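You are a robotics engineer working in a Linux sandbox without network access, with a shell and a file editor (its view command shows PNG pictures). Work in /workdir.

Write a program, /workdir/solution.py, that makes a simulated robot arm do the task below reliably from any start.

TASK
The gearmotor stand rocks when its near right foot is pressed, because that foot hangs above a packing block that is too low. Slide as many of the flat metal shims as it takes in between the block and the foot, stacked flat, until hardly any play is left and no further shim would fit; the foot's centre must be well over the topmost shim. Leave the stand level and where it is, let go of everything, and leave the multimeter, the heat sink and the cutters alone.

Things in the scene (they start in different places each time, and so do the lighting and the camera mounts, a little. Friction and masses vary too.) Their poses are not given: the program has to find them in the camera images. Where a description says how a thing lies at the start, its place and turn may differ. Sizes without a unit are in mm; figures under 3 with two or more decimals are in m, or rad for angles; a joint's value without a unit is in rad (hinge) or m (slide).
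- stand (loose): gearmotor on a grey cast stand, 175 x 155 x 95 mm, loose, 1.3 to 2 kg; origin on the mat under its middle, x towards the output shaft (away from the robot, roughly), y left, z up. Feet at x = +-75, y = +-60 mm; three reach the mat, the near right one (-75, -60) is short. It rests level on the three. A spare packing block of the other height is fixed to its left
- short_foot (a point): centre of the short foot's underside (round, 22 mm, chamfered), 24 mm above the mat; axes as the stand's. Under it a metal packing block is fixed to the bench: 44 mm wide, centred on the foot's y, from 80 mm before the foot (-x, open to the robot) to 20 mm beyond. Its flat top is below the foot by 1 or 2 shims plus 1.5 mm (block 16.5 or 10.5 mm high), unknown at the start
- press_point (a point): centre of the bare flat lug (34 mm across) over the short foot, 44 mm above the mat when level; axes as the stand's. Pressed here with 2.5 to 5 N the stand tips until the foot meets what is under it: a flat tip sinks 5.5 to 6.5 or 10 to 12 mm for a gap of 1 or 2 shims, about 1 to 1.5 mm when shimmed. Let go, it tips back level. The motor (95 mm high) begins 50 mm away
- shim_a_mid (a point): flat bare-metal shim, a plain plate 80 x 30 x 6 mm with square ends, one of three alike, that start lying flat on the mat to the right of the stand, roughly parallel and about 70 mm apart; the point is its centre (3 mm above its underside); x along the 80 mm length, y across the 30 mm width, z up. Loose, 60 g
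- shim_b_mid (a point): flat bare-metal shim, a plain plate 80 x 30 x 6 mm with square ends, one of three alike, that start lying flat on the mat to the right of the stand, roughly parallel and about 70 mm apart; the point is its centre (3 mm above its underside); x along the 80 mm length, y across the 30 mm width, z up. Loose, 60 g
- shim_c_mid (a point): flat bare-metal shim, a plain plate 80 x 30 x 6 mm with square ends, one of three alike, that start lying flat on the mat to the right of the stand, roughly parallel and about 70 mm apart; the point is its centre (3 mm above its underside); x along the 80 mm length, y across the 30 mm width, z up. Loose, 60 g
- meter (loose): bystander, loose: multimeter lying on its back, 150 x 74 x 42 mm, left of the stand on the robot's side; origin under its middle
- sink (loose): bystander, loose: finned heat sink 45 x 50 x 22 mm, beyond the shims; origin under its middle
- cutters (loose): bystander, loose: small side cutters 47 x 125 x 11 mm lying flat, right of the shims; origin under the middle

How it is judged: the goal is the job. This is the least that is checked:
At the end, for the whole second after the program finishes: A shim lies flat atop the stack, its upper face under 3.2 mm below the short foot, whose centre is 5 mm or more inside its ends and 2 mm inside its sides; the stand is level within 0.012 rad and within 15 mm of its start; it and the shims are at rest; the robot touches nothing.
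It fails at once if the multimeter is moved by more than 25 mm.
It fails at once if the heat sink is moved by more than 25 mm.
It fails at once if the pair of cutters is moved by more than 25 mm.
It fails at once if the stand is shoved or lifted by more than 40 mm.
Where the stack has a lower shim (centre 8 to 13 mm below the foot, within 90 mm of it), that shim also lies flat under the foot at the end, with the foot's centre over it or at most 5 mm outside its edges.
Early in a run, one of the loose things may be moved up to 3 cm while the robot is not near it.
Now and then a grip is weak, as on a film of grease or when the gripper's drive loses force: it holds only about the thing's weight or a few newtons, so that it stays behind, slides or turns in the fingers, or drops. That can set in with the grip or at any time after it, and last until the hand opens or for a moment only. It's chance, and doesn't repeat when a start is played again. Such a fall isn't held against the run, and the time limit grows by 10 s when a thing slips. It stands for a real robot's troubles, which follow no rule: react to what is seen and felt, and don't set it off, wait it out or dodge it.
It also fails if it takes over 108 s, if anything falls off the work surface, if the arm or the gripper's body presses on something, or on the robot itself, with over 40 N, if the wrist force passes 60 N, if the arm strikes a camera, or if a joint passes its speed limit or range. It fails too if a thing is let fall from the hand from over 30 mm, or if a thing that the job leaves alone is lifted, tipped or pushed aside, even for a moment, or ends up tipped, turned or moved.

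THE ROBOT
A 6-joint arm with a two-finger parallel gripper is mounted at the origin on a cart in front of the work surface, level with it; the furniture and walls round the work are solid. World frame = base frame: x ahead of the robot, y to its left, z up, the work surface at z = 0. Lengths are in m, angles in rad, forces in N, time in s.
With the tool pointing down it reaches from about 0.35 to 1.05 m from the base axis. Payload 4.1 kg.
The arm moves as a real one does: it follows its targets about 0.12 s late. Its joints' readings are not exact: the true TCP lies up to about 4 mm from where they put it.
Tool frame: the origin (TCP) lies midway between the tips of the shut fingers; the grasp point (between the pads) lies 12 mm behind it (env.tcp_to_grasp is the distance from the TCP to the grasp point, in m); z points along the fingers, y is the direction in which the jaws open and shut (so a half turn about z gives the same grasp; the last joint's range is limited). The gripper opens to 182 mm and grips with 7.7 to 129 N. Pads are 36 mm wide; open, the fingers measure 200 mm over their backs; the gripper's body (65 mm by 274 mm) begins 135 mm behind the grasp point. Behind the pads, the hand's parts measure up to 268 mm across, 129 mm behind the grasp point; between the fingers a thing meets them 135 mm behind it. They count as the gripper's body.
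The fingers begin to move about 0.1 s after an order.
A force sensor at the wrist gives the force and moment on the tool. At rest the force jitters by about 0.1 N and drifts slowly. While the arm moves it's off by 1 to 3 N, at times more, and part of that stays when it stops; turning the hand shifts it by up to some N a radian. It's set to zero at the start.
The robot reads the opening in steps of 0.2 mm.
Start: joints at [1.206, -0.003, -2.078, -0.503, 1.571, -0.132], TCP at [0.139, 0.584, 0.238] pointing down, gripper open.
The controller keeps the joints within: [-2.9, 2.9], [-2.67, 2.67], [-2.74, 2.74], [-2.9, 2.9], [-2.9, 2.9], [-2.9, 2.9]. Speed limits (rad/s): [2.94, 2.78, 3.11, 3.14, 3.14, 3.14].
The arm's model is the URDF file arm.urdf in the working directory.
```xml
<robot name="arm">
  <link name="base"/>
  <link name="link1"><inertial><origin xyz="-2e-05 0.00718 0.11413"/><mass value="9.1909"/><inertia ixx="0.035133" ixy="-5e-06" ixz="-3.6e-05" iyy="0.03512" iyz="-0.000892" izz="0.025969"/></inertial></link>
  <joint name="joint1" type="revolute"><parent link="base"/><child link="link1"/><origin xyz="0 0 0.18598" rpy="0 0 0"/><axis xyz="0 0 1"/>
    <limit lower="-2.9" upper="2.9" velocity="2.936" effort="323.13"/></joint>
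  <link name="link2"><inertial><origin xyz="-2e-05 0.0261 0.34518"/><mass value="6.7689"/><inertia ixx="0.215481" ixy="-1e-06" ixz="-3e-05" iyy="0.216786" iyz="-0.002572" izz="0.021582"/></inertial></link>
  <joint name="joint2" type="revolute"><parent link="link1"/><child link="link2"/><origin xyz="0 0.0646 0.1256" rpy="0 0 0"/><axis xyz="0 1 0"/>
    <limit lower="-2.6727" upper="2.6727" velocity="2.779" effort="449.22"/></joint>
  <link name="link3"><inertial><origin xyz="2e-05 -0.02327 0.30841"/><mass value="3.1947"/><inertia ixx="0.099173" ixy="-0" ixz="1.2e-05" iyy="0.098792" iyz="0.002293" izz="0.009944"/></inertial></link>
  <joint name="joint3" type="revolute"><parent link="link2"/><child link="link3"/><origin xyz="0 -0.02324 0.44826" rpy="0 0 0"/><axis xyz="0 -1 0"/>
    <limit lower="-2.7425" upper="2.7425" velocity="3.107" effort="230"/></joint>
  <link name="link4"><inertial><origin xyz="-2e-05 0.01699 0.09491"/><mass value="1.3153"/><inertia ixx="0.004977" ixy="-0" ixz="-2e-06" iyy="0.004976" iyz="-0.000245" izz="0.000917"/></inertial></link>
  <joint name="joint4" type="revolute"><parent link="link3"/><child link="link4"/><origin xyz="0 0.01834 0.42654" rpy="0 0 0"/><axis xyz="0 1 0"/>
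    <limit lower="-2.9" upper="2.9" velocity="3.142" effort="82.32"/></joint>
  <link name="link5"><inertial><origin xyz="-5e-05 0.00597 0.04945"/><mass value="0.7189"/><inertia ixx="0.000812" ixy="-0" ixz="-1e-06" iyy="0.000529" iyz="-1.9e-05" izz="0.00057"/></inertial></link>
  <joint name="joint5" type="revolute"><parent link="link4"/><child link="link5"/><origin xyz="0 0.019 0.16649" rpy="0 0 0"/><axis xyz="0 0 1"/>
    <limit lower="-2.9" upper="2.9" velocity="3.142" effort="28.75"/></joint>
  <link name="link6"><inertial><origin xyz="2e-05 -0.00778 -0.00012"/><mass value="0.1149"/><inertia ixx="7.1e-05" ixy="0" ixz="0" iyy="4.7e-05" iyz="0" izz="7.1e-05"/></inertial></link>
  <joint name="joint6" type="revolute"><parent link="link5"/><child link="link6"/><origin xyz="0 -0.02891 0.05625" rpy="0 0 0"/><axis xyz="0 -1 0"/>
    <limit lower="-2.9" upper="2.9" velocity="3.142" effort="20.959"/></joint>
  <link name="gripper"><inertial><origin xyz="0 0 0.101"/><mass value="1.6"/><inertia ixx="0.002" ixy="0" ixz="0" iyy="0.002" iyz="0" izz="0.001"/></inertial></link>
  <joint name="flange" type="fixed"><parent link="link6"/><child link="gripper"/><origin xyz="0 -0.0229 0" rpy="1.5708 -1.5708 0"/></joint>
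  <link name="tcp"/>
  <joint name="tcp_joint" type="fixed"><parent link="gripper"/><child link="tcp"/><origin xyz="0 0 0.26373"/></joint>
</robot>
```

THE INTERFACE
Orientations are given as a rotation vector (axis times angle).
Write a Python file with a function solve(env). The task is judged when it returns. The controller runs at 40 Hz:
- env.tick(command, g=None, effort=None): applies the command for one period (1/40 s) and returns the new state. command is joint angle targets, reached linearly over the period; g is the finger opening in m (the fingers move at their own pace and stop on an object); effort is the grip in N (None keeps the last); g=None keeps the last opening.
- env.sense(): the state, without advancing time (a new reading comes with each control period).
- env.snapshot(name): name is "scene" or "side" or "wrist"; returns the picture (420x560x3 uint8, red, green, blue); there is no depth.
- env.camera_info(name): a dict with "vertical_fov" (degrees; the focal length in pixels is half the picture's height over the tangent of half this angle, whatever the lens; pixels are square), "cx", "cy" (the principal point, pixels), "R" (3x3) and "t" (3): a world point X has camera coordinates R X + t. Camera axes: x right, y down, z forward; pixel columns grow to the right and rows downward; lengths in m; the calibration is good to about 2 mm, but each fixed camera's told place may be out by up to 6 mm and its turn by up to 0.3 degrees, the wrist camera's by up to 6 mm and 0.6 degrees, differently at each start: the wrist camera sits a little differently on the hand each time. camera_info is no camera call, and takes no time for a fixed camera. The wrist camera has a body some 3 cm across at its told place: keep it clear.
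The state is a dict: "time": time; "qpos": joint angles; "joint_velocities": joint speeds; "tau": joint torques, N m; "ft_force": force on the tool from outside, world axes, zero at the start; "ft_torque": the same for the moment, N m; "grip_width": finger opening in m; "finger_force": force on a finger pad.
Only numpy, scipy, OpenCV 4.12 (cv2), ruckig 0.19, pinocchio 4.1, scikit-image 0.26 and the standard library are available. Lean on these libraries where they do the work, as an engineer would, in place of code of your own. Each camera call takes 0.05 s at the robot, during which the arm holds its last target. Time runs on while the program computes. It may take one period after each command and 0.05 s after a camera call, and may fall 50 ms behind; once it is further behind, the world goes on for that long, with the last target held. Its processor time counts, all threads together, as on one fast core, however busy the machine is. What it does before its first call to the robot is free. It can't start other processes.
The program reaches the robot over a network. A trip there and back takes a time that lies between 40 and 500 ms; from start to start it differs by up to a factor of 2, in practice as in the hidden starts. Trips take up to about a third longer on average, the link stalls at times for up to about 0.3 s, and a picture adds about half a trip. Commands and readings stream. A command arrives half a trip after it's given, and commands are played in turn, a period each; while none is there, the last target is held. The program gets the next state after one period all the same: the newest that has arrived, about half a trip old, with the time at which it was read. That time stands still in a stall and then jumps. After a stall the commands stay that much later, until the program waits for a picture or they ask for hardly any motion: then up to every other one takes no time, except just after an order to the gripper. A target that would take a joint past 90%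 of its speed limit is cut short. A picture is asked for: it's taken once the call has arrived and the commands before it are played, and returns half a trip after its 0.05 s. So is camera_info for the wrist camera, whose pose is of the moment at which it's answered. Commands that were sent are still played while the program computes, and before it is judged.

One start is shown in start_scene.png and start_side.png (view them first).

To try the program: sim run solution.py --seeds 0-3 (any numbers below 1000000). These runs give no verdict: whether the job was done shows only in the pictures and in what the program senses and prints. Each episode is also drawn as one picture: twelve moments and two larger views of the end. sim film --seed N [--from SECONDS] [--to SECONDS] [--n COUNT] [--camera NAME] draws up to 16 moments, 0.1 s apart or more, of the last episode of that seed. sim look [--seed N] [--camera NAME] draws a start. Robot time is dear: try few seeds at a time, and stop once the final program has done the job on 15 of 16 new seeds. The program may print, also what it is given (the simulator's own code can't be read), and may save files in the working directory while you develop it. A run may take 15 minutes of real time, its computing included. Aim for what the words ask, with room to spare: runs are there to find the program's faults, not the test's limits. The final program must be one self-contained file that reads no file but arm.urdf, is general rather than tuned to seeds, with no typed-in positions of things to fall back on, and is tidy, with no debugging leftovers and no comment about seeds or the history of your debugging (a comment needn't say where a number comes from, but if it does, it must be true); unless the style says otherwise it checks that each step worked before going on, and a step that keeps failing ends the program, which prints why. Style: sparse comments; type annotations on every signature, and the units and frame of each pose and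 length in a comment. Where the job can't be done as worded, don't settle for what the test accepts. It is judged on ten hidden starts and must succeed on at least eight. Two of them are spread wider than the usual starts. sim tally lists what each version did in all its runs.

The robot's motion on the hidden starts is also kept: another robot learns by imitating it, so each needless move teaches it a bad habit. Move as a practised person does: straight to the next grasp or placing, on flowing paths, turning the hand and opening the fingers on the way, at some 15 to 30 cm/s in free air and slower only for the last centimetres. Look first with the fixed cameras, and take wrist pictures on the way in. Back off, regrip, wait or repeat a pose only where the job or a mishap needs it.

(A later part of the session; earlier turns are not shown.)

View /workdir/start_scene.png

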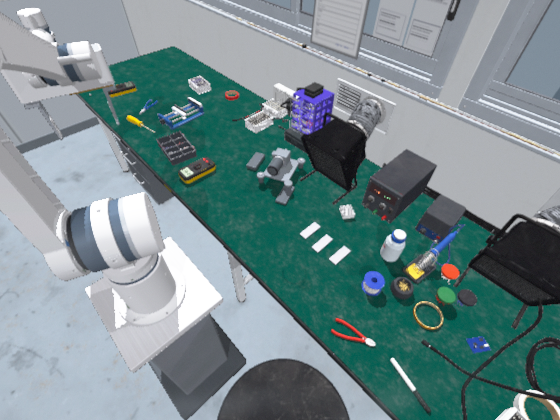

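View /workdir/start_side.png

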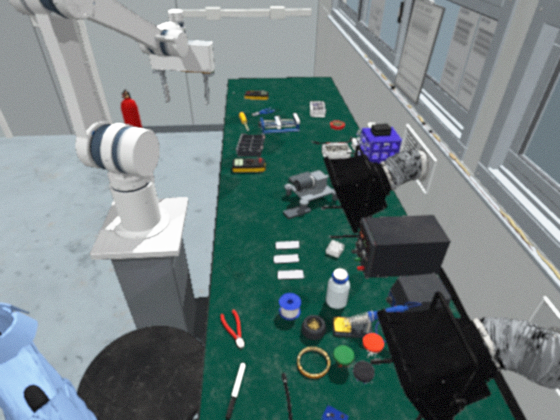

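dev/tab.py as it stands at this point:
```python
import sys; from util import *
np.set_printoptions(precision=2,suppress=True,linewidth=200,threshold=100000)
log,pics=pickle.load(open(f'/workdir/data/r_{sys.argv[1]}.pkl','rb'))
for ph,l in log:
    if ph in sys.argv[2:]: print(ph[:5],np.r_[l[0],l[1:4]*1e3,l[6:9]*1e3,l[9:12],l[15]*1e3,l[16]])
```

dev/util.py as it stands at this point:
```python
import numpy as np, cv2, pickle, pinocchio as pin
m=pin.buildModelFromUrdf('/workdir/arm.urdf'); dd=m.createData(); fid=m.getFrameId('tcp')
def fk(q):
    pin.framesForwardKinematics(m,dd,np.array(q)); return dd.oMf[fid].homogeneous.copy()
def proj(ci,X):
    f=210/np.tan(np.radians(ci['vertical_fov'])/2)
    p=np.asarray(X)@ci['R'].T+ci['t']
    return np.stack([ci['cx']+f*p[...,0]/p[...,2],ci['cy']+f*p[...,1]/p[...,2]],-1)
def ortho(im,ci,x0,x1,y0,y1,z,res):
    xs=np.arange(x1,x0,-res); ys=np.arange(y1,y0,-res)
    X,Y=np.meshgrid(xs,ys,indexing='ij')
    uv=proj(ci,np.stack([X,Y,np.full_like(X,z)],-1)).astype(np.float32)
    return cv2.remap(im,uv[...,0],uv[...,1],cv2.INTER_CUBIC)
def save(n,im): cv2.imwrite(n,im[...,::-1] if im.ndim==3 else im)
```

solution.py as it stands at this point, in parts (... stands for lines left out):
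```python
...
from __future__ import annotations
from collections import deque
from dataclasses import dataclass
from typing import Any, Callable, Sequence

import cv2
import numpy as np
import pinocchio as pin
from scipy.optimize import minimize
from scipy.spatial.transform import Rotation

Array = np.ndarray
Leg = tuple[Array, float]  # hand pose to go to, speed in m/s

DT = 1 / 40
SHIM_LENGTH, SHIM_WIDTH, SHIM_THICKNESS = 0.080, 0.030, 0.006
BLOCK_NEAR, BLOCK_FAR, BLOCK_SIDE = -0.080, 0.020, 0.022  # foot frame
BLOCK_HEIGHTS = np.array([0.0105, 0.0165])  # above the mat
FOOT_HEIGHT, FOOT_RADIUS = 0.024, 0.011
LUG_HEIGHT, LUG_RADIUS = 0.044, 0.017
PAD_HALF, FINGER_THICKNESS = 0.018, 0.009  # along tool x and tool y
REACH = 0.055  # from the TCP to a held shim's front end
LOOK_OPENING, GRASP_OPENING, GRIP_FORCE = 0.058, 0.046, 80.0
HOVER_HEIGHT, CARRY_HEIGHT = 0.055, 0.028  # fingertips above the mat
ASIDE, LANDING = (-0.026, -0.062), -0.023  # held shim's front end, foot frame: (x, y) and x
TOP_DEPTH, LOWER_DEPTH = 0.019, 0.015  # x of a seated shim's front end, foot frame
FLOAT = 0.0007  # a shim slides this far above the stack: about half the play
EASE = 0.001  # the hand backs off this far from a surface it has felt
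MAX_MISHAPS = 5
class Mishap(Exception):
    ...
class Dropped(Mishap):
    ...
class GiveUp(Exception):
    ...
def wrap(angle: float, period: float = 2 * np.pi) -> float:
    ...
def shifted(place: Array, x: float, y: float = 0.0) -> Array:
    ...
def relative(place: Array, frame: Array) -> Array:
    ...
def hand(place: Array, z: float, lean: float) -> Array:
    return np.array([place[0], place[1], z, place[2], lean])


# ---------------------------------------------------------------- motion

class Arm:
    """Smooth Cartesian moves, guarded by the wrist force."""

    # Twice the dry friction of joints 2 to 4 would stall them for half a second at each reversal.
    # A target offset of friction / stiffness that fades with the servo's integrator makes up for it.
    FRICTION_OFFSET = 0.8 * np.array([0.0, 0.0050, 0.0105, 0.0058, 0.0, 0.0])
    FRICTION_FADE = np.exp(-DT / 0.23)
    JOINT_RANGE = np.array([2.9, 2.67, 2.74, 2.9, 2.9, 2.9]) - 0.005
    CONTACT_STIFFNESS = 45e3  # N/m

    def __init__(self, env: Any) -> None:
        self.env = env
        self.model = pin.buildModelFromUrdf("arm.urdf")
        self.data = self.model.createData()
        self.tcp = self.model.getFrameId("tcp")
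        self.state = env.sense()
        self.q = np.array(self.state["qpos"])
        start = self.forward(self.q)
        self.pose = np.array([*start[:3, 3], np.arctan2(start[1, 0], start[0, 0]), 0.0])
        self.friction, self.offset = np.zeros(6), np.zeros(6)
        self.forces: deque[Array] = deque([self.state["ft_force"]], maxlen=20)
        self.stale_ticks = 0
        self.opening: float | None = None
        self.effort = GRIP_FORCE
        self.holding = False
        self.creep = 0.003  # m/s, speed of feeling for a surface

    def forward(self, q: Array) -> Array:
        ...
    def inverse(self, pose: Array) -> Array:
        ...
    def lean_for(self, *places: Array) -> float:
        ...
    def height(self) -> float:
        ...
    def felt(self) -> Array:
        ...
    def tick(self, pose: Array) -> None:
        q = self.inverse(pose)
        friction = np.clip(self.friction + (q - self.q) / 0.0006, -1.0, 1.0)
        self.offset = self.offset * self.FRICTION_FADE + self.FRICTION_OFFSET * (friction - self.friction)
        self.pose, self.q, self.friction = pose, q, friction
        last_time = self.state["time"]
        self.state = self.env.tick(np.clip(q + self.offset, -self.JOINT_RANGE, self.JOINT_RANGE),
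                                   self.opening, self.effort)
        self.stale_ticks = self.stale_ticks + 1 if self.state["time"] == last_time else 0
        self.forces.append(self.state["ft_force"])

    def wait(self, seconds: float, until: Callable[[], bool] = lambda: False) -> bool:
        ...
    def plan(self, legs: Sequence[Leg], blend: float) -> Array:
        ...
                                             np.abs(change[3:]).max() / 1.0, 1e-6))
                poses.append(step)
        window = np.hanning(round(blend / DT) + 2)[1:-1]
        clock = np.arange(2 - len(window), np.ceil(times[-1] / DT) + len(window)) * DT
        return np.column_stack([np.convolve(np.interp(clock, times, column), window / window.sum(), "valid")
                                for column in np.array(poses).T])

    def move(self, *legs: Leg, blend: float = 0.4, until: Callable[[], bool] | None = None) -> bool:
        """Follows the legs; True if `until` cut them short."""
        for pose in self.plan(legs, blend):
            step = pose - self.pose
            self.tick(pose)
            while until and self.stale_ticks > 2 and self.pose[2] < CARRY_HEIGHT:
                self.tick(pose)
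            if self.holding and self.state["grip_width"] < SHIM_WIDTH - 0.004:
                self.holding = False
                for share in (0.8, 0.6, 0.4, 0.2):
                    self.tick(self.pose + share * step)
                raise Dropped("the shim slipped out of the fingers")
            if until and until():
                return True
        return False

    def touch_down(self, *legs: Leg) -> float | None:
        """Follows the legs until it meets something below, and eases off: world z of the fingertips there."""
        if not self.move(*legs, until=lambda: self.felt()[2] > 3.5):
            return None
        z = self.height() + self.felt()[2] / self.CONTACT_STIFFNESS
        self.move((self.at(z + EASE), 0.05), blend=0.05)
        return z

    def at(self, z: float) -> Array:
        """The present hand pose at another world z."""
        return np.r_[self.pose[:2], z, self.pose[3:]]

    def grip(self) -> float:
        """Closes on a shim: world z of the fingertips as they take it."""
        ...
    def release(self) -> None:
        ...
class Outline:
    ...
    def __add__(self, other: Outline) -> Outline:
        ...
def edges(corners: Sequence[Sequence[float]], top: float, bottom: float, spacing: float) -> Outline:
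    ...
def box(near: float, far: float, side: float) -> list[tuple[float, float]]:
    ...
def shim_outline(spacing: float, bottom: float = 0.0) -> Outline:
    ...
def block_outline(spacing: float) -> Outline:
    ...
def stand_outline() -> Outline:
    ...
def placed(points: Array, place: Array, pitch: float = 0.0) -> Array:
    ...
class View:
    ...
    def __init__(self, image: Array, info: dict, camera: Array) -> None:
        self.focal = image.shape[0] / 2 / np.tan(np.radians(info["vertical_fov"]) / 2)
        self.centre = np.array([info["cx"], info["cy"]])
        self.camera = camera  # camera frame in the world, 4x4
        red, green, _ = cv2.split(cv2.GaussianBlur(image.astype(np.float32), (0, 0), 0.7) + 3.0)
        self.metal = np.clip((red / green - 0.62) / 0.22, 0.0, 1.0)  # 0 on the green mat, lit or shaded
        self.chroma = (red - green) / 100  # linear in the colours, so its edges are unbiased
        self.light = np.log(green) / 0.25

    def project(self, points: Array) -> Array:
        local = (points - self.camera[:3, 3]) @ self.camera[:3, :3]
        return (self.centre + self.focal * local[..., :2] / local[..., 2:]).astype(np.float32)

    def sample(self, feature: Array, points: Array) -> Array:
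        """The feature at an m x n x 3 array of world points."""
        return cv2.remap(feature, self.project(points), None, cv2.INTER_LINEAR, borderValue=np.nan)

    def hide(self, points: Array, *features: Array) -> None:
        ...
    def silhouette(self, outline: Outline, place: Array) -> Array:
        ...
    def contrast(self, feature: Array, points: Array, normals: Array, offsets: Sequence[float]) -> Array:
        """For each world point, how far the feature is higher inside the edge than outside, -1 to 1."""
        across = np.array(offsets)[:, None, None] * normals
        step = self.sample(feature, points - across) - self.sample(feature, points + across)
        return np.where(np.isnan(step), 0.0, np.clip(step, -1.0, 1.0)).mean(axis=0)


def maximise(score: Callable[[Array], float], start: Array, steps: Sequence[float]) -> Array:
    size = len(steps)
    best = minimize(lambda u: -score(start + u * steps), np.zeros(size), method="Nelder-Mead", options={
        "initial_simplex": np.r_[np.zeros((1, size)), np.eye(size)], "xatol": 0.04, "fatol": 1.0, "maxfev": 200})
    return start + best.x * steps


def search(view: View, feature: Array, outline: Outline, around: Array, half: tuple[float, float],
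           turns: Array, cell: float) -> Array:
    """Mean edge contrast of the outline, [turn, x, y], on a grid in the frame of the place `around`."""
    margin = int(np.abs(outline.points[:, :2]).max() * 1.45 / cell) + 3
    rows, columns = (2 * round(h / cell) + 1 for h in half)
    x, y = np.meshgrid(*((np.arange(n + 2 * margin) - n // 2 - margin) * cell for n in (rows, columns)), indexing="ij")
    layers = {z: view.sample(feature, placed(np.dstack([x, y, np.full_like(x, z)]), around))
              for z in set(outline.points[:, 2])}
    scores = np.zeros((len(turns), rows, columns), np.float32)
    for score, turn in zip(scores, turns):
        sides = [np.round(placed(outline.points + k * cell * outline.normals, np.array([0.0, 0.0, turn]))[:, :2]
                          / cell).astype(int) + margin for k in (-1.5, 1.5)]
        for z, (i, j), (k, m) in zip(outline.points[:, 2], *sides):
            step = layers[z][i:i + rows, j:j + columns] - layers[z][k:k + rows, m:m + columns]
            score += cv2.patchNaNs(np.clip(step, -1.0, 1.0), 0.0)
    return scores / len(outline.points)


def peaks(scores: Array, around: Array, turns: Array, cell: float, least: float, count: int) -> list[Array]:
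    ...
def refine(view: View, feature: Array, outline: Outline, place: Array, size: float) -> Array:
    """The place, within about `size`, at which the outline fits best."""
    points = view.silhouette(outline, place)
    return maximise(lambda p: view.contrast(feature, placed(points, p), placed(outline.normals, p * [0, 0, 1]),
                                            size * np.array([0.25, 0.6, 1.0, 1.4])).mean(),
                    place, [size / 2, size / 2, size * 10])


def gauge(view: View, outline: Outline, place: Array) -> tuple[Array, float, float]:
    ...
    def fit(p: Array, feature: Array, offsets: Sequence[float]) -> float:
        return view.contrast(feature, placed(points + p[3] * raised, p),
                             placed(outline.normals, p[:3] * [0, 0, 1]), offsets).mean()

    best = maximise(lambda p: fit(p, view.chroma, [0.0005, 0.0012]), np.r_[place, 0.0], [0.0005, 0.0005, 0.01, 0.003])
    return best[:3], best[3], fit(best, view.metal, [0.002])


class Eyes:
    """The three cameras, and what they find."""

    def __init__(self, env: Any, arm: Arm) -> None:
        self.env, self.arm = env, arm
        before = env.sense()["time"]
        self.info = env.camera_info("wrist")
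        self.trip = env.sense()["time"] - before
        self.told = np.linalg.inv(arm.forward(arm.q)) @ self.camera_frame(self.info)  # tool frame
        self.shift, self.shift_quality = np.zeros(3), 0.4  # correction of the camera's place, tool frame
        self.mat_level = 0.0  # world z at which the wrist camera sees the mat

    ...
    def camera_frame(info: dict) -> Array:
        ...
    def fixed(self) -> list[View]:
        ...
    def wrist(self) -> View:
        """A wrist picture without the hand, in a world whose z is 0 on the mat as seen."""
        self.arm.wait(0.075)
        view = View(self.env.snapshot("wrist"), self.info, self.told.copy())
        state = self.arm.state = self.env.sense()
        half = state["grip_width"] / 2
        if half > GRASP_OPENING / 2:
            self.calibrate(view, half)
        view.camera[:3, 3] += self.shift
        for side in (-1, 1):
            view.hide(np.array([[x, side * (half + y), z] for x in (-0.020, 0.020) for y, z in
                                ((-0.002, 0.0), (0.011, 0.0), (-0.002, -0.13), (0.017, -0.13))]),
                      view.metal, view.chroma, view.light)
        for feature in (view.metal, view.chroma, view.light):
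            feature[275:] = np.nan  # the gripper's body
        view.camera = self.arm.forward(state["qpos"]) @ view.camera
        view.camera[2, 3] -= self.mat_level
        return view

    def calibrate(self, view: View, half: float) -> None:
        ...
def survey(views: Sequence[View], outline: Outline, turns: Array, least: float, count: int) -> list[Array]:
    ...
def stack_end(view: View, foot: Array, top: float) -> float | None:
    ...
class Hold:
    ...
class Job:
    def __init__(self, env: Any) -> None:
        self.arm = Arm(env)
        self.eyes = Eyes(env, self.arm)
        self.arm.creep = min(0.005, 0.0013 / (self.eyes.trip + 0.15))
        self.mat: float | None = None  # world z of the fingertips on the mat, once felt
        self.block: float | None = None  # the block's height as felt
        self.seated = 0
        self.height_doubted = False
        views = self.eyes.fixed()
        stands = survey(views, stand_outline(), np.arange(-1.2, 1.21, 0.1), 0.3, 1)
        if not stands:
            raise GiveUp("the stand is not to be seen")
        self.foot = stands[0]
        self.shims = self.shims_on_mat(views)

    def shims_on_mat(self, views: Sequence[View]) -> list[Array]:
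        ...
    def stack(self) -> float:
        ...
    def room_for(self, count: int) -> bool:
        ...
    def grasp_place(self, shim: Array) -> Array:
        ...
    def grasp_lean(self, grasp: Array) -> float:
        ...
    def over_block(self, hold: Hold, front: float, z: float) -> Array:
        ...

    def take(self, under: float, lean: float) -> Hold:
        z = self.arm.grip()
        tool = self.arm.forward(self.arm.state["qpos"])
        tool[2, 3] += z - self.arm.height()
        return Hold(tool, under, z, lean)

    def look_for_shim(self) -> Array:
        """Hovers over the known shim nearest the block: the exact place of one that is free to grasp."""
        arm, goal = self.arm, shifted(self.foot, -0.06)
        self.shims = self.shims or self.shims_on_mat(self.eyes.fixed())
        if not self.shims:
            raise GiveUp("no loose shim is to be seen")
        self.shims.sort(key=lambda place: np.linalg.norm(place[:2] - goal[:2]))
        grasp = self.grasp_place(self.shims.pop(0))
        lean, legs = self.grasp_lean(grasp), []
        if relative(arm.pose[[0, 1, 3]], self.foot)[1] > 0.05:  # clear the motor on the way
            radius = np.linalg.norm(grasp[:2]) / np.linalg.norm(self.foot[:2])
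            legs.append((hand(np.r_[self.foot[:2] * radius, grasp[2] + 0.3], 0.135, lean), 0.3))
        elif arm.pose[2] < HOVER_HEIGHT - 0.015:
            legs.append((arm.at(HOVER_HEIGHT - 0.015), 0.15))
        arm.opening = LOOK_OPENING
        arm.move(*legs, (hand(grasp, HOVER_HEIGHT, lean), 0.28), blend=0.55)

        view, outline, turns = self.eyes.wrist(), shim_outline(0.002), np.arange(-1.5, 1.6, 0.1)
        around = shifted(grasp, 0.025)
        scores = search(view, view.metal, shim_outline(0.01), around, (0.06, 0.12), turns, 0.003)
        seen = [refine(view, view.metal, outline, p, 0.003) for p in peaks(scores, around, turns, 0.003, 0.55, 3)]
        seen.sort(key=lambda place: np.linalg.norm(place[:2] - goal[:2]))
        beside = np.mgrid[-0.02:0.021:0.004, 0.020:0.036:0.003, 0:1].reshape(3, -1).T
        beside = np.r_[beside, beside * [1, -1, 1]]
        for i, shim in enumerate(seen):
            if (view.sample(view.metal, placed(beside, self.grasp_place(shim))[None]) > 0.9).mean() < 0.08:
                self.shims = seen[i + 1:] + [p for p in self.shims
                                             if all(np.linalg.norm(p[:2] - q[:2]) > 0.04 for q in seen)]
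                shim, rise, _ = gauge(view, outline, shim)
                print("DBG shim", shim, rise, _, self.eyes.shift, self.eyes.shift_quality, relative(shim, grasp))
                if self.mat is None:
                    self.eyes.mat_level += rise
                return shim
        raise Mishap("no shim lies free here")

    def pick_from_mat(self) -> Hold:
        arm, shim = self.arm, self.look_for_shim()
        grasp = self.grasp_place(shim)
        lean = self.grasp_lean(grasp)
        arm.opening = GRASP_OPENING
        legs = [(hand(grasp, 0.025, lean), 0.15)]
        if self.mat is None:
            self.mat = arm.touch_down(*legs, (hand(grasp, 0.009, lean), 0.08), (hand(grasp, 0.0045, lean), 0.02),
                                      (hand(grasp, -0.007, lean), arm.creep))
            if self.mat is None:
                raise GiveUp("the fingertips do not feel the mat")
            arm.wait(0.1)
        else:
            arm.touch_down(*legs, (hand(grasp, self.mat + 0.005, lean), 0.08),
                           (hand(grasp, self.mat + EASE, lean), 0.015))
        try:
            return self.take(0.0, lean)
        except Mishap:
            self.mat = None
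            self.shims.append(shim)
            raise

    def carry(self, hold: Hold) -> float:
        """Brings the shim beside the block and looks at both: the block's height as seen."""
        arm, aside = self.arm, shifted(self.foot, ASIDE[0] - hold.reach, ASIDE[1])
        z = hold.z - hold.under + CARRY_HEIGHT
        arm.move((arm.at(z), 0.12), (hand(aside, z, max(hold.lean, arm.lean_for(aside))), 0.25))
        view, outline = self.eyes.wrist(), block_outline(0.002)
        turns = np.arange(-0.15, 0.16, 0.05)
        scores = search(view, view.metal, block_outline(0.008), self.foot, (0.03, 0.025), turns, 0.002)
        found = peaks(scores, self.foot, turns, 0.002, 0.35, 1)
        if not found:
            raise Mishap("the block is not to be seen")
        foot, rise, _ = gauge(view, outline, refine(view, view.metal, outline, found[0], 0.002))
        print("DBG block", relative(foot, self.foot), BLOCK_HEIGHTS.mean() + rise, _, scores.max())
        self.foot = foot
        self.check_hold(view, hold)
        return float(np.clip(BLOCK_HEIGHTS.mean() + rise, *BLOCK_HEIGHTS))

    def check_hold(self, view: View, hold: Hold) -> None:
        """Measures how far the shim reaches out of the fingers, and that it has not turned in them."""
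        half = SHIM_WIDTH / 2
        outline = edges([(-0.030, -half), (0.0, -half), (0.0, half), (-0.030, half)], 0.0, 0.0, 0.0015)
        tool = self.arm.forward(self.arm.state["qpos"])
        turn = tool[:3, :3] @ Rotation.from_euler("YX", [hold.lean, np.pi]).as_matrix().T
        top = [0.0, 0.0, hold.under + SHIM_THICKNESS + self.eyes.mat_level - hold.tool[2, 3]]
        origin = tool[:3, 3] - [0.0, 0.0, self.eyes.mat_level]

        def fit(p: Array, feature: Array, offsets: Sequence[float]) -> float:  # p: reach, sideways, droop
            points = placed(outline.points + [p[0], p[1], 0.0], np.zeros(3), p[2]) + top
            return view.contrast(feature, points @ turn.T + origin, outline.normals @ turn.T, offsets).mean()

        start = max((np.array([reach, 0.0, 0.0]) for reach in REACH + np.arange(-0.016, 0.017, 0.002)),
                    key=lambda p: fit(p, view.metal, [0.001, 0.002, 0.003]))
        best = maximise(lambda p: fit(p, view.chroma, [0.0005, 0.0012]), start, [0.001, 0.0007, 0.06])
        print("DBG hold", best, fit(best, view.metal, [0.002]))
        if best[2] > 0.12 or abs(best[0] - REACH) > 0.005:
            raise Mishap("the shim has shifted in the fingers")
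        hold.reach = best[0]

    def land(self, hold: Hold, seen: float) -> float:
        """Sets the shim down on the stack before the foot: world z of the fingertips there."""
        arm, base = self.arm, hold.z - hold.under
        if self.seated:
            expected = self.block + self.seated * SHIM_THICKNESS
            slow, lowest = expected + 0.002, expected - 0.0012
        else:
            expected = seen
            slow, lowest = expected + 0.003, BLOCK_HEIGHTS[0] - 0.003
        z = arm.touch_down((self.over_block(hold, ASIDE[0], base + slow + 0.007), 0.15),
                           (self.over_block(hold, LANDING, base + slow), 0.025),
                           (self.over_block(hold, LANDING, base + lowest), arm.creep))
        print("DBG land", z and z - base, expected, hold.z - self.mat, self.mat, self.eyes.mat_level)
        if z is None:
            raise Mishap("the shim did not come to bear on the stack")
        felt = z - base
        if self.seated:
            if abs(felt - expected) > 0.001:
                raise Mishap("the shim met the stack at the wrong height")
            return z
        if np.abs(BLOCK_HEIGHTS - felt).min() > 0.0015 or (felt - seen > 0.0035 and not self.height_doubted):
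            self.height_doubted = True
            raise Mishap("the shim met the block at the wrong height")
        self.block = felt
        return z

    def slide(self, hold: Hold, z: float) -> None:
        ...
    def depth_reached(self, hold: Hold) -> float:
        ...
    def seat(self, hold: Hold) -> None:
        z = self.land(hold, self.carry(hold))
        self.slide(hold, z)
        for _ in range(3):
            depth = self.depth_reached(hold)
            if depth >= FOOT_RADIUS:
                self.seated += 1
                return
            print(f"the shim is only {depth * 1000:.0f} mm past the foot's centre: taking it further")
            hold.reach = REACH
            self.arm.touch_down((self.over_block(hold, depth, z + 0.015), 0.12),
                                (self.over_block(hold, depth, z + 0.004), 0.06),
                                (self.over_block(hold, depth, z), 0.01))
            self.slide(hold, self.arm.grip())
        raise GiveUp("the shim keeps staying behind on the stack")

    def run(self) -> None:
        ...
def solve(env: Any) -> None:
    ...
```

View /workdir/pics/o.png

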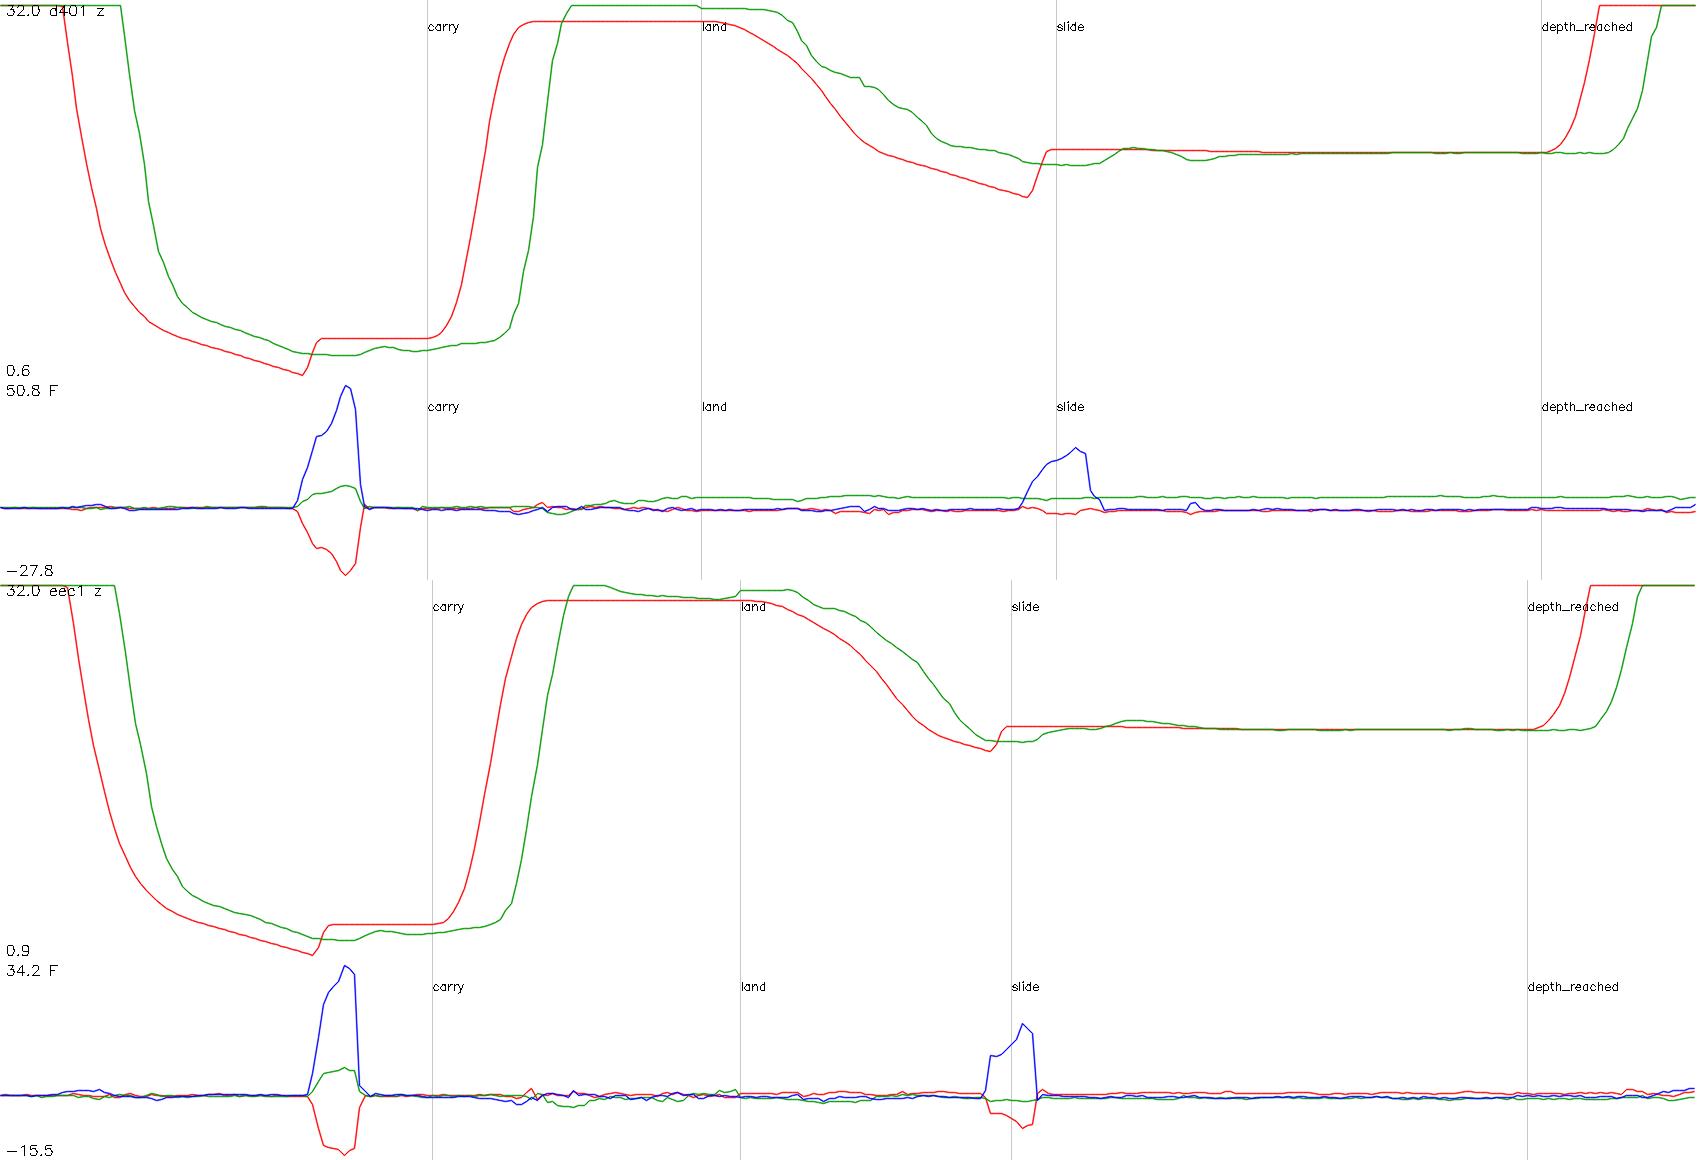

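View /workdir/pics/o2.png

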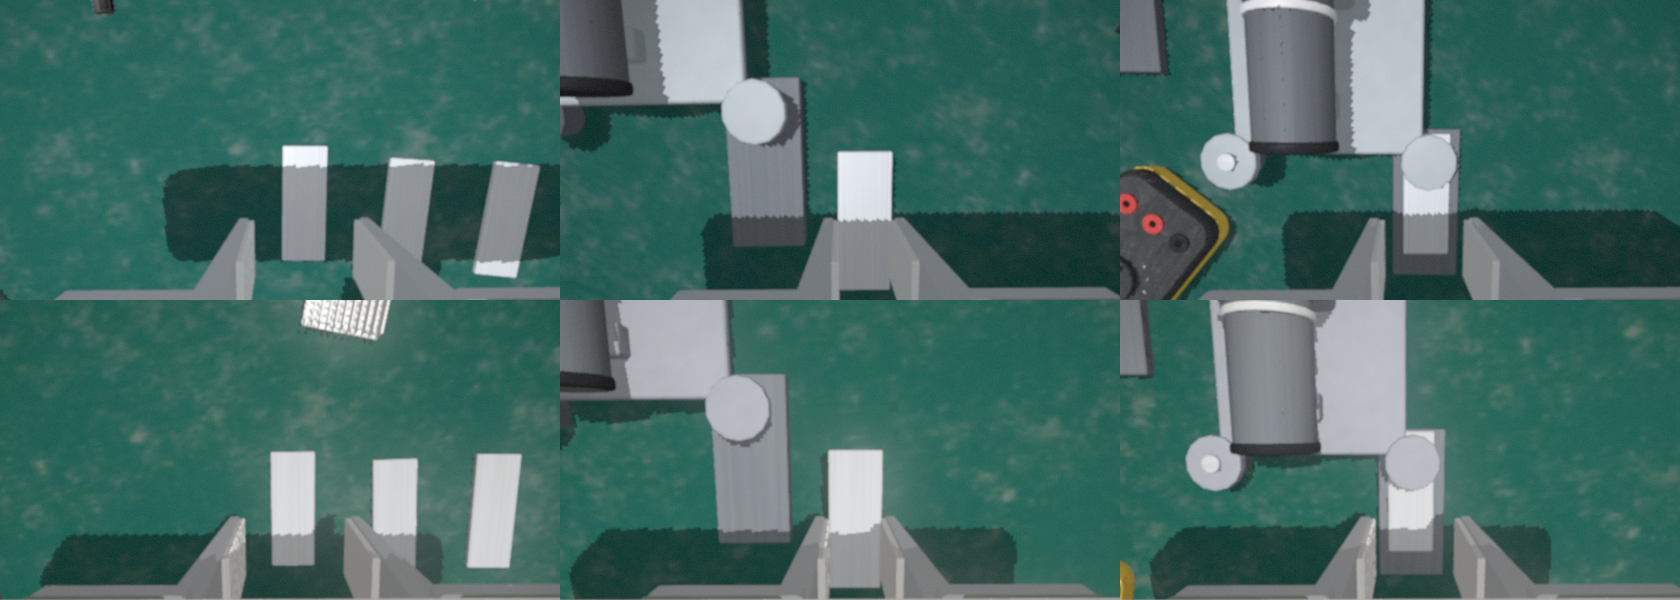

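```bash
cd /workdir/dev; python tab.py eec1 carry | awk 'NR%4==1'; python tab.py d401 carry | awk 'NR%4==1'; cat > e.py <<'E'
import sys; sys.path.insert(0,'/workdir')
from util import *
np.set_printoptions(precision=2,suppress=True,linewidth=220)
for tag in ['d401','eec1']:
    log,pics=pickle.load(open(f'/workdir/data/r_{tag}.pkl','rb'))
    W=[p for p in pics if p['name']=='wrist']
    im=W[1]['im'].astype(float)
    for rows,c in (((170,190),(272,286)),((170,190),(326,340))) if tag=='d401' else (((170,190),(262,276)),((170,190),(316,330))):
        print(im[rows[0]:rows[1],c[0]:c[1]].mean(0).T.round())
    for w in W:
        L=np.array([l[1] for l in log]); t=w['s']['time']; i=np.searchsorted(L[:,0],t)
        print(t,fk(w['s']['qpos'])[:3,3]*1e3,w['s']['joint_velocities']*10); print(np.c_[L[i-2:i+2,0],L[i-2:i+2,6:9]*1e3,L[i-2:i+2,1:4]*1e3])
E
python e.py
```

```text
carry [   6.58  507.6  -118.03    3.49  506.92 -117.87    2.77   -6.33    1.27   -0.53   29.23   79.99]
carry [   6.67  507.6  -118.03    4.56  507.01 -117.9     3.01   -6.26    1.06   -0.62   29.06   79.98]
carry [   6.78  507.6  -118.03    9.88  507.02 -117.9     3.21   -6.27    1.09   -0.58   29.06   79.98]
carry [   6.88  507.43 -116.96   19.53  506.69 -117.78    3.69   -6.04    1.28   -1.07   29.06   79.98]
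carry [   6.98  506.   -108.9    27.53  505.99 -117.47    6.95   -7.1     1.32   -2.45   29.06   79.98]
carry [   7.08  502.38  -90.33   30.44  507.98 -118.31   16.97   -7.35    1.62   -1.45   29.06   79.98]
carry [   7.17  496.96  -66.47   30.69  508.15 -116.79   26.84   -6.27   -1.31    0.12   29.06   79.98]
carry [   7.28  490.35  -42.38   30.69  505.66 -101.21   33.01   -5.83   -1.36   -0.07   29.06   79.98]
carry [  7.38 482.61 -18.63  30.69 499.94 -79.56  32.76  -6.52   0.43  -0.19  29.06  79.98]
carry [  7.48 473.73   4.72  30.69 492.08 -52.62  31.47  -5.69   0.79  -0.16  29.06  79.98]
carry [  7.58 463.73  27.59  30.69 484.77 -28.5   31.18  -6.14   0.8   -0.57  29.06  79.98]
carry [  7.68 453.38  48.65  30.69 476.41  -4.96  31.08  -5.79  -0.44  -0.16  29.06  79.98]
carry [  7.78 446.07  62.48  30.69 466.86  18.1   30.97  -6.04  -0.16   0.04  29.06  79.98]
carry [  7.88 443.59  67.    30.69 457.46  38.03  30.86  -6.04   1.73  -0.76  29.06  79.98]
carry [  7.98 443.42  67.31  30.69 448.28  56.    30.83  -6.82   1.97  -0.1   29.06  79.98]
carry [  6.96 539.24 -72.16   3.67 538.31 -71.93   2.68   5.15  -6.84  -0.77  29.23  80.  ]
carry [  7.06 539.24 -72.16   4.74 538.4  -71.96   2.98   5.26  -6.88  -0.72  29.23  80.  ]
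carry [  7.17 539.24 -72.16  10.06 538.49 -71.97   3.24   5.24  -6.79  -0.55  29.75  28.42]
carry [  7.25 539.23 -71.01  19.68 538.5  -72.     3.37   5.2   -6.85  -0.92  29.75  25.8 ]
carry [  7.36 539.08 -62.6   27.57 537.88 -71.81   4.13   5.47  -7.05  -1.33  29.75  25.72]
carry [  7.46 538.37 -43.48  30.38 538.6  -72.03   9.4    4.63  -6.41  -2.15  29.75  25.72]
carry [  7.55 536.68 -19.02  30.61 542.17 -73.04  20.18   7.48  -7.25   0.28  29.75  25.72]
carry [  7.66 533.86   5.8   30.61 542.39 -68.09  30.44   5.36  -9.85   0.74  29.75  25.72]
carry [  7.75 529.89  30.46  30.61 540.95 -51.27  33.44   4.86  -7.44   0.85  29.75  25.72]
carry [  7.86 524.77  54.91  30.61 539.38 -24.96  33.66   6.14  -5.88   0.39  29.75  25.72]
carry [  7.94 518.62  78.79  30.61 537.16  -3.88  33.15   5.03  -4.97   0.12  29.75  25.72]
carry [  8.05 512.98  97.96  30.61 532.76  23.31  32.57   5.12  -4.18  -1.34  29.75  25.72]
carry [  8.16 510.1  107.04  30.61 526.79  50.1   31.97   4.43  -4.25  -0.65  29.75  25.72]
carry [  8.26 509.6  108.56  30.61 521.07  73.75  32.     5.48  -3.2   -0.68  29.75  25.72]
carry [  8.36 509.6  108.57  30.61 515.63  92.87  32.01   3.72  -2.86  -0.77  29.75  25.72]
[[ 41.  41.  41.  44.  73. 142. 198. 223. 230. 231. 230. 228. 227. 227.]
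 [ 98.  98.  98.  98. 109. 155. 204. 228. 235. 236. 235. 233. 232. 232.]
 [ 88.  89.  88.  89. 104. 158. 209. 233. 241. 241. 240. 238. 237. 237.]]
[[218. 218. 219. 219. 207. 169. 105.  47.  27.  30.  34.  36.  36.  38.]
 [223. 223. 224. 224. 212. 176. 117.  73.  72.  84.  93.  95.  96.  97.]
 [228. 228. 230. 230. 218. 181. 119.  70.  65.  76.  84.  86.  86.  87.]]
4.7083 [538.   -69.11  56.06] [-0.    0.06 -0.01 -0.01  0.   -0.04]
[[  4.35 540.01 -59.81  61.09 537.38 -69.23  55.  ]
 [  4.38 539.73 -62.5   60.15 537.38 -69.23  55.  ]
 [  4.73 537.96 -69.06  55.94 537.38 -69.23  54.99]
 [  4.76 537.9  -69.06  55.84 537.38 -69.24  54.91]]
8.6583 [510.68 107.48  31.72] [ 0.03  0.01 -0.08 -0.12  0.01 -0.06]
[[  8.32 517.27  87.35  32.   509.6  108.57  30.61]
 [  8.36 515.63  92.87  32.01 509.6  108.57  30.61]
 [  8.69 510.64 107.52  31.7  509.59 108.59  30.6 ]
 [  8.72 510.62 107.52  31.7  509.54 108.64  30.6 ]]
14.175 [504.54 173.01  61.03] [-0.27 -0.01 -0.08 -0.   -0.01 -0.06]
[[ 13.82 507.71 174.6   51.26 505.18 170.12  60.  ]
 [ 13.87 507.87 174.62  56.09 505.18 170.12  60.  ]]
[[ 67.  66.  66.  65.  68.  96. 149. 191. 210. 216. 217. 217. 217. 218.]
 [ 97.  90.  88.  87.  89. 109. 155. 194. 212. 218. 218. 219. 219. 219.]
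 [ 91.  85.  83.  82.  85. 107. 154. 194. 212. 218. 219. 220. 220. 220.]]
[[221. 221. 220. 219. 216. 201. 161. 110.  87.  84.  84.  83.  83.  82.]
 [223. 223. 222. 221. 218. 204. 171. 135. 124. 123. 122. 122. 122. 122.]
 [224. 224. 223. 222. 219. 204. 169. 129. 115. 113. 113. 112. 112. 112.]]
4.4833 [ 510.74 -119.37   56.24] [ 0.01  0.05  0.01 -0.02  0.01 -0.06]
[[   4.22  512.7  -113.59   59.85  510.01 -119.41   55.  ]
 [   4.24  512.38 -114.94   59.27  510.01 -119.41   55.  ]
 [   4.51  510.72 -119.38   56.15  510.01 -119.41   54.99]
 [   4.53  510.7  -119.37   56.12  510.01 -119.41   54.91]]
8.25 [444.29  66.39  31.46] [ 0.01  0.01 -0.03 -0.15 -0.02  0.07]
[[  8.   447.38  57.88  30.91 443.42  67.31  30.69]
 [  8.03 446.25  60.31  31.   443.42  67.31  30.69]
 [  8.28 444.39  66.39  31.5  443.42  67.32  30.69]
 [  8.3  444.42  66.39  31.54 443.42  67.39  30.68]]
13.0667 [479.14 123.04  61.09] [ 0.01 -0.01 -0.11  0.02 -0.    0.09]
[[ 12.82 483.3  123.41  59.78 477.82 125.23  60.  ]
 [ 12.84 483.2  123.39  60.81 477.82 125.23  60.  ]]
```

```bash
cd /workdir; python - <<'E'
s=open('solution.py').read()
def rep(a,b):
    global s
    assert s.count(a)==1,(s.count(a),a); s=s.replace(a,b)
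def between(a,b,new):
    global s
    i=s.index(a); j=s.index(b,i); s=s[:i]+new+s[j:]
rep("from scipy.optimize import minimize","from scipy.optimize import least_squares, minimize")
rep("        self.chroma = (red - green) / 100  # linear in the colours, so its edges are unbiased\n","        self.red = (image[..., 0] / np.float32(255)) ** 2.2  # linear in the light, so blur does not move its edges\n")
rep("return (self.centre + self.focal * local[..., :2] / local[..., 2:]).astype(np.float32)","return self.centre + self.focal * local[..., :2] / local[..., 2:]")
rep("cv2.remap(feature, self.project(points), None,","cv2.remap(feature, self.project(points).astype(np.float32), None,")
s=s.replace("view.metal, view.chroma, view.light","view.metal, view.red, view.light")
between("def maximise(","def search(","")
between("    return maximise(lambda p: view.contrast(feature, placed(points, p)","class Eyes:",'''    steps, offsets = size * np.array([0.5, 0.5, 10.0]), size * np.array([0.25, 0.6, 1.0, 1.4])

    def misfit(u: Array) -> float:
        p = place + u * steps
        return -view.contrast(feature, placed(points, p), placed(outline.normals, p * [0, 0, 1]), offsets).mean()

    return place + steps * minimize(misfit, np.zeros(3), method="Nelder-Mead", options={
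        "initial_simplex": np.eye(4, 3, -1), "xatol": 0.1, "fatol": 1.0, "maxfev": 120}).x


def fit_edges(view: View, model: Callable[[Array], tuple[Array, Array]], start: Array) -> tuple[Array, float]:
    """Fits a bright top to sub-pixel edges: its parameters, and the share of its edge points that agree.

    `model` gives world points and normals for a parameter vector.
    """
    best, across = start, np.linspace(-0.0025, 0.0025, 21)[:, None, None]
    for _ in range(2):
        points, normals = model(best)
        profile = view.sample(view.red, points + across * normals)
        inner, outer = profile[:3].mean(axis=0), profile[-3:].mean(axis=0)
        good = np.isfinite(profile).all(axis=0) & (inner > 1.5 * outer + 0.005)
        if good.sum() < 12:
            return start, 0.0
        level = (profile[:, good] - outer[good]) / (inner - outer)[good]
        offset = (np.clip((level - 0.3) / 0.4, 0.0, 1.0).sum(axis=0) - 10.5) * 0.00025
        seen = view.project(points[good] + offset[:, None] * normals[good])
        outward = view.project(points[good] + 0.001 * normals[good]) - view.project(points[good])
        outward /= np.linalg.norm(outward, axis=1, keepdims=True)
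        result = least_squares(lambda p: np.r_[((view.project(model(p)[0][good]) - seen) * outward).sum(axis=1),
                                               p - start], best, loss="soft_l1", f_scale=0.2, x_scale="jac", max_nfev=12)
        best = result.x
    return best, (np.abs(result.fun[:-len(best)]) < 0.8).sum() / len(good)


def gauge(view: View, outline: Outline, place: Array) -> tuple[Array, float]:
    """The exact place of a flat top, and how much higher than drawn its size shows it to be."""
    best, _ = fit_edges(view, lambda p: (placed(outline.points, p) + [0.0, 0.0, p[3]],
                                         placed(outline.normals, p[:3] * [0, 0, 1])), np.r_[place, 0.0])
    return best[:3], best[3]


''')
between("    def move(self","    def at(self",'''    def step(self, pose: Array) -> None:
        """One period of a move, which stops short if the fingers lose their shim."""
        change = pose - self.pose
        self.tick(pose)
        if self.holding and self.state["grip_width"] < SHIM_WIDTH - 0.004:
            self.holding = False
            for share in (0.8, 0.6, 0.4, 0.2):
                self.tick(self.pose + share * change)
            raise Dropped("the shim slipped out of the fingers")

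    def move(self, *legs: Leg, blend: float = 0.4, until: Callable[[], bool] = lambda: False) -> bool:
        """Follows the legs; True if `until` cut them short."""
        for pose in self.plan(legs, blend):
            self.step(pose)
            if until():
                return True
        return False

    def touch_down(self, *legs: Leg, lowest: float) -> float | None:
        """Follows the legs, then feels its way down as far as world z `lowest`.

        Returns the fingertips' world z where they met something, and eases off from there. While it
        feels, the target stays within LEAD of the last reading, which bounds the force at any delay.
        """
        clear = legs[-1][0][2]
        path = deque(self.plan([*legs, (np.r_[legs[-1][0][:2], lowest, legs[-1][0][3:]], 0.004)], 0.4))
        for _ in range(len(path) + 200):
            held_back = not path or path[0][2] < min(clear, self.height() - self.LEAD)
            self.step(self.pose if held_back else path.popleft())
            if self.felt()[2] > 3.0:
                z = self.height() + self.felt()[2] / self.CONTACT_STIFFNESS
                self.tick(self.at(z + EASE))
                return z
            if not path and self.height() < lowest + 0.0002:
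                break
        return None

''')
rep("    CONTACT_STIFFNESS = 45e3  # N/m\n","    CONTACT_STIFFNESS = 70e3  # N/m\n    LEAD = 0.001\n")
rep("        self.stale_ticks = 0\n","")
rep("        self.creep = 0.003  # m/s, speed of feeling for a surface\n","")
rep('        last_time = self.state["time"]\n','')
rep('        self.stale_ticks = self.stale_ticks + 1 if self.state["time"] == last_time else 0\n','')
rep('        before = env.sense()["time"]\n','')
rep('        self.trip = env.sense()["time"] - before\n','')
rep("        self.arm.creep = min(0.005, 0.0013 / (self.eyes.trip + 0.15))\n","")
rep("shim, rise, _ = gauge","shim, rise = gauge"); rep("shim, rise, _, self","shim, rise, self")
rep("foot, rise, _ = gauge","foot, rise = gauge"); rep("+ rise, _, scores","+ rise, scores")
between("        def fit(p: Array, feature: Array, offsets: Sequence[float]) -> float:  # p: reach","        if best[2] > 0.12",'''        def model(p: Array) -> tuple[Array, Array]:  # p: reach, sideways shift, droop, yaw
            points = placed(outline.points + [p[0], p[1], 0.0], np.array([0.0, 0.0, p[3]]), p[2]) + top
            return points @ turn.T + origin, outline.normals @ turn.T

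        start = max((np.array([reach, side, 0.0, 0.0]) for reach in REACH + np.arange(-0.016, 0.017, 0.002)
                     for side in (-0.002, 0.0, 0.002)),
                    key=lambda p: view.contrast(view.metal, *model(p), [0.001, 0.002, 0.003]).mean())
        best, share = fit_edges(view, model, start)
        print("DBG hold", best, share)
''')
rep('''(hand(grasp, 0.0045, lean), 0.02),
                                      (hand(grasp, -0.007, lean), arm.creep))''','''(hand(grasp, 0.0045, lean), 0.02),
                                      lowest=-0.007)''')
rep('''(hand(grasp, self.mat + 0.005, lean), 0.08),
                           (hand(grasp, self.mat + EASE, lean), 0.015))''','''(hand(grasp, self.mat + 0.005, lean), 0.08),
                           (hand(grasp, self.mat + 0.002, lean), 0.02), lowest=self.mat + EASE)''')
rep('''base + slow), 0.025),
                           (self.over_block(hold, LANDING, base + lowest), arm.creep))''','''base + slow), 0.025), lowest=base + lowest)''')
rep("(self.over_block(hold, depth, z), 0.01))","lowest=z)")
open('solution.py','w').write(s)
E
cat > dev/f.py <<'E'
import sys,time; sys.path.insert(0,'/workdir')
from util import *
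from solution import *
np.set_printoptions(precision=4,suppress=True,linewidth=220)
for tag in sys.argv[1:]:
    log,pics=pickle.load(open(f'/workdir/data/r_{tag}.pkl','rb'))
    W=[p for p in pics if p['name']=='wrist']
    for w in W[:2]:
        v=View(w['im'],w['info'],w['cam']); v.red[np.isnan(w['metal'])]=np.nan; v.metal=w['metal']
        T=fk(w['s']['qpos']); ar=np.r_[T[:2,3],np.arctan2(T[1,0],T[0,0])]
        if w['phase']=='look_for_shim':
            tu=np.arange(-1.5,1.6,.1); ar=shifted(ar,.025); sc=search(v,v.metal,shim_outline(.01),ar,(.06,.15),tu,.003)
            for p in peaks(sc,ar,tu,.003,.5,3):
                t=time.time(); print('shim',gauge(v,shim_outline(.002),refine(v,v.metal,shim_outline(.002),p,.003)),sc.max(),time.time()-t)
        else:
            p=refine(v,v.metal,block_outline(.002),w['foot'],.006); print('block',gauge(v,block_outline(.002),refine(v,v.metal,block_outline(.002),p,.002)))
E
cd dev; python f.py d401 eec1
```

```text
shim (array([ 0.5534, -0.0744, -0.1356]), np.float64(0.0008049282559411726)) 0.9832457 0.016979455947875977
shim (array([ 0.5263, -0.2052, -0.2285]), np.float64(0.012994400747303438)) 0.9832457 0.019964933395385742
shim (array([ 0.5365, -0.1411, -0.1984]), np.float64(0.006176614777069981)) 0.9832457 0.020197153091430664
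block (array([0.5472, 0.1964, 0.5464]), np.float64(-0.0024794872756390717))
shim (array([ 0.5215, -0.1218, -0.2512]), np.float64(-0.0008451844786827332)) 0.83426744 0.017636775970458984
shim (array([ 0.4844, -0.2559, -0.268 ]), np.float64(6.710449346651276e-05)) 0.83426744 0.022809505462646484
block (array([ 0.5274,  0.1212, -0.0892]), np.float64(-0.002029900775505511))
```

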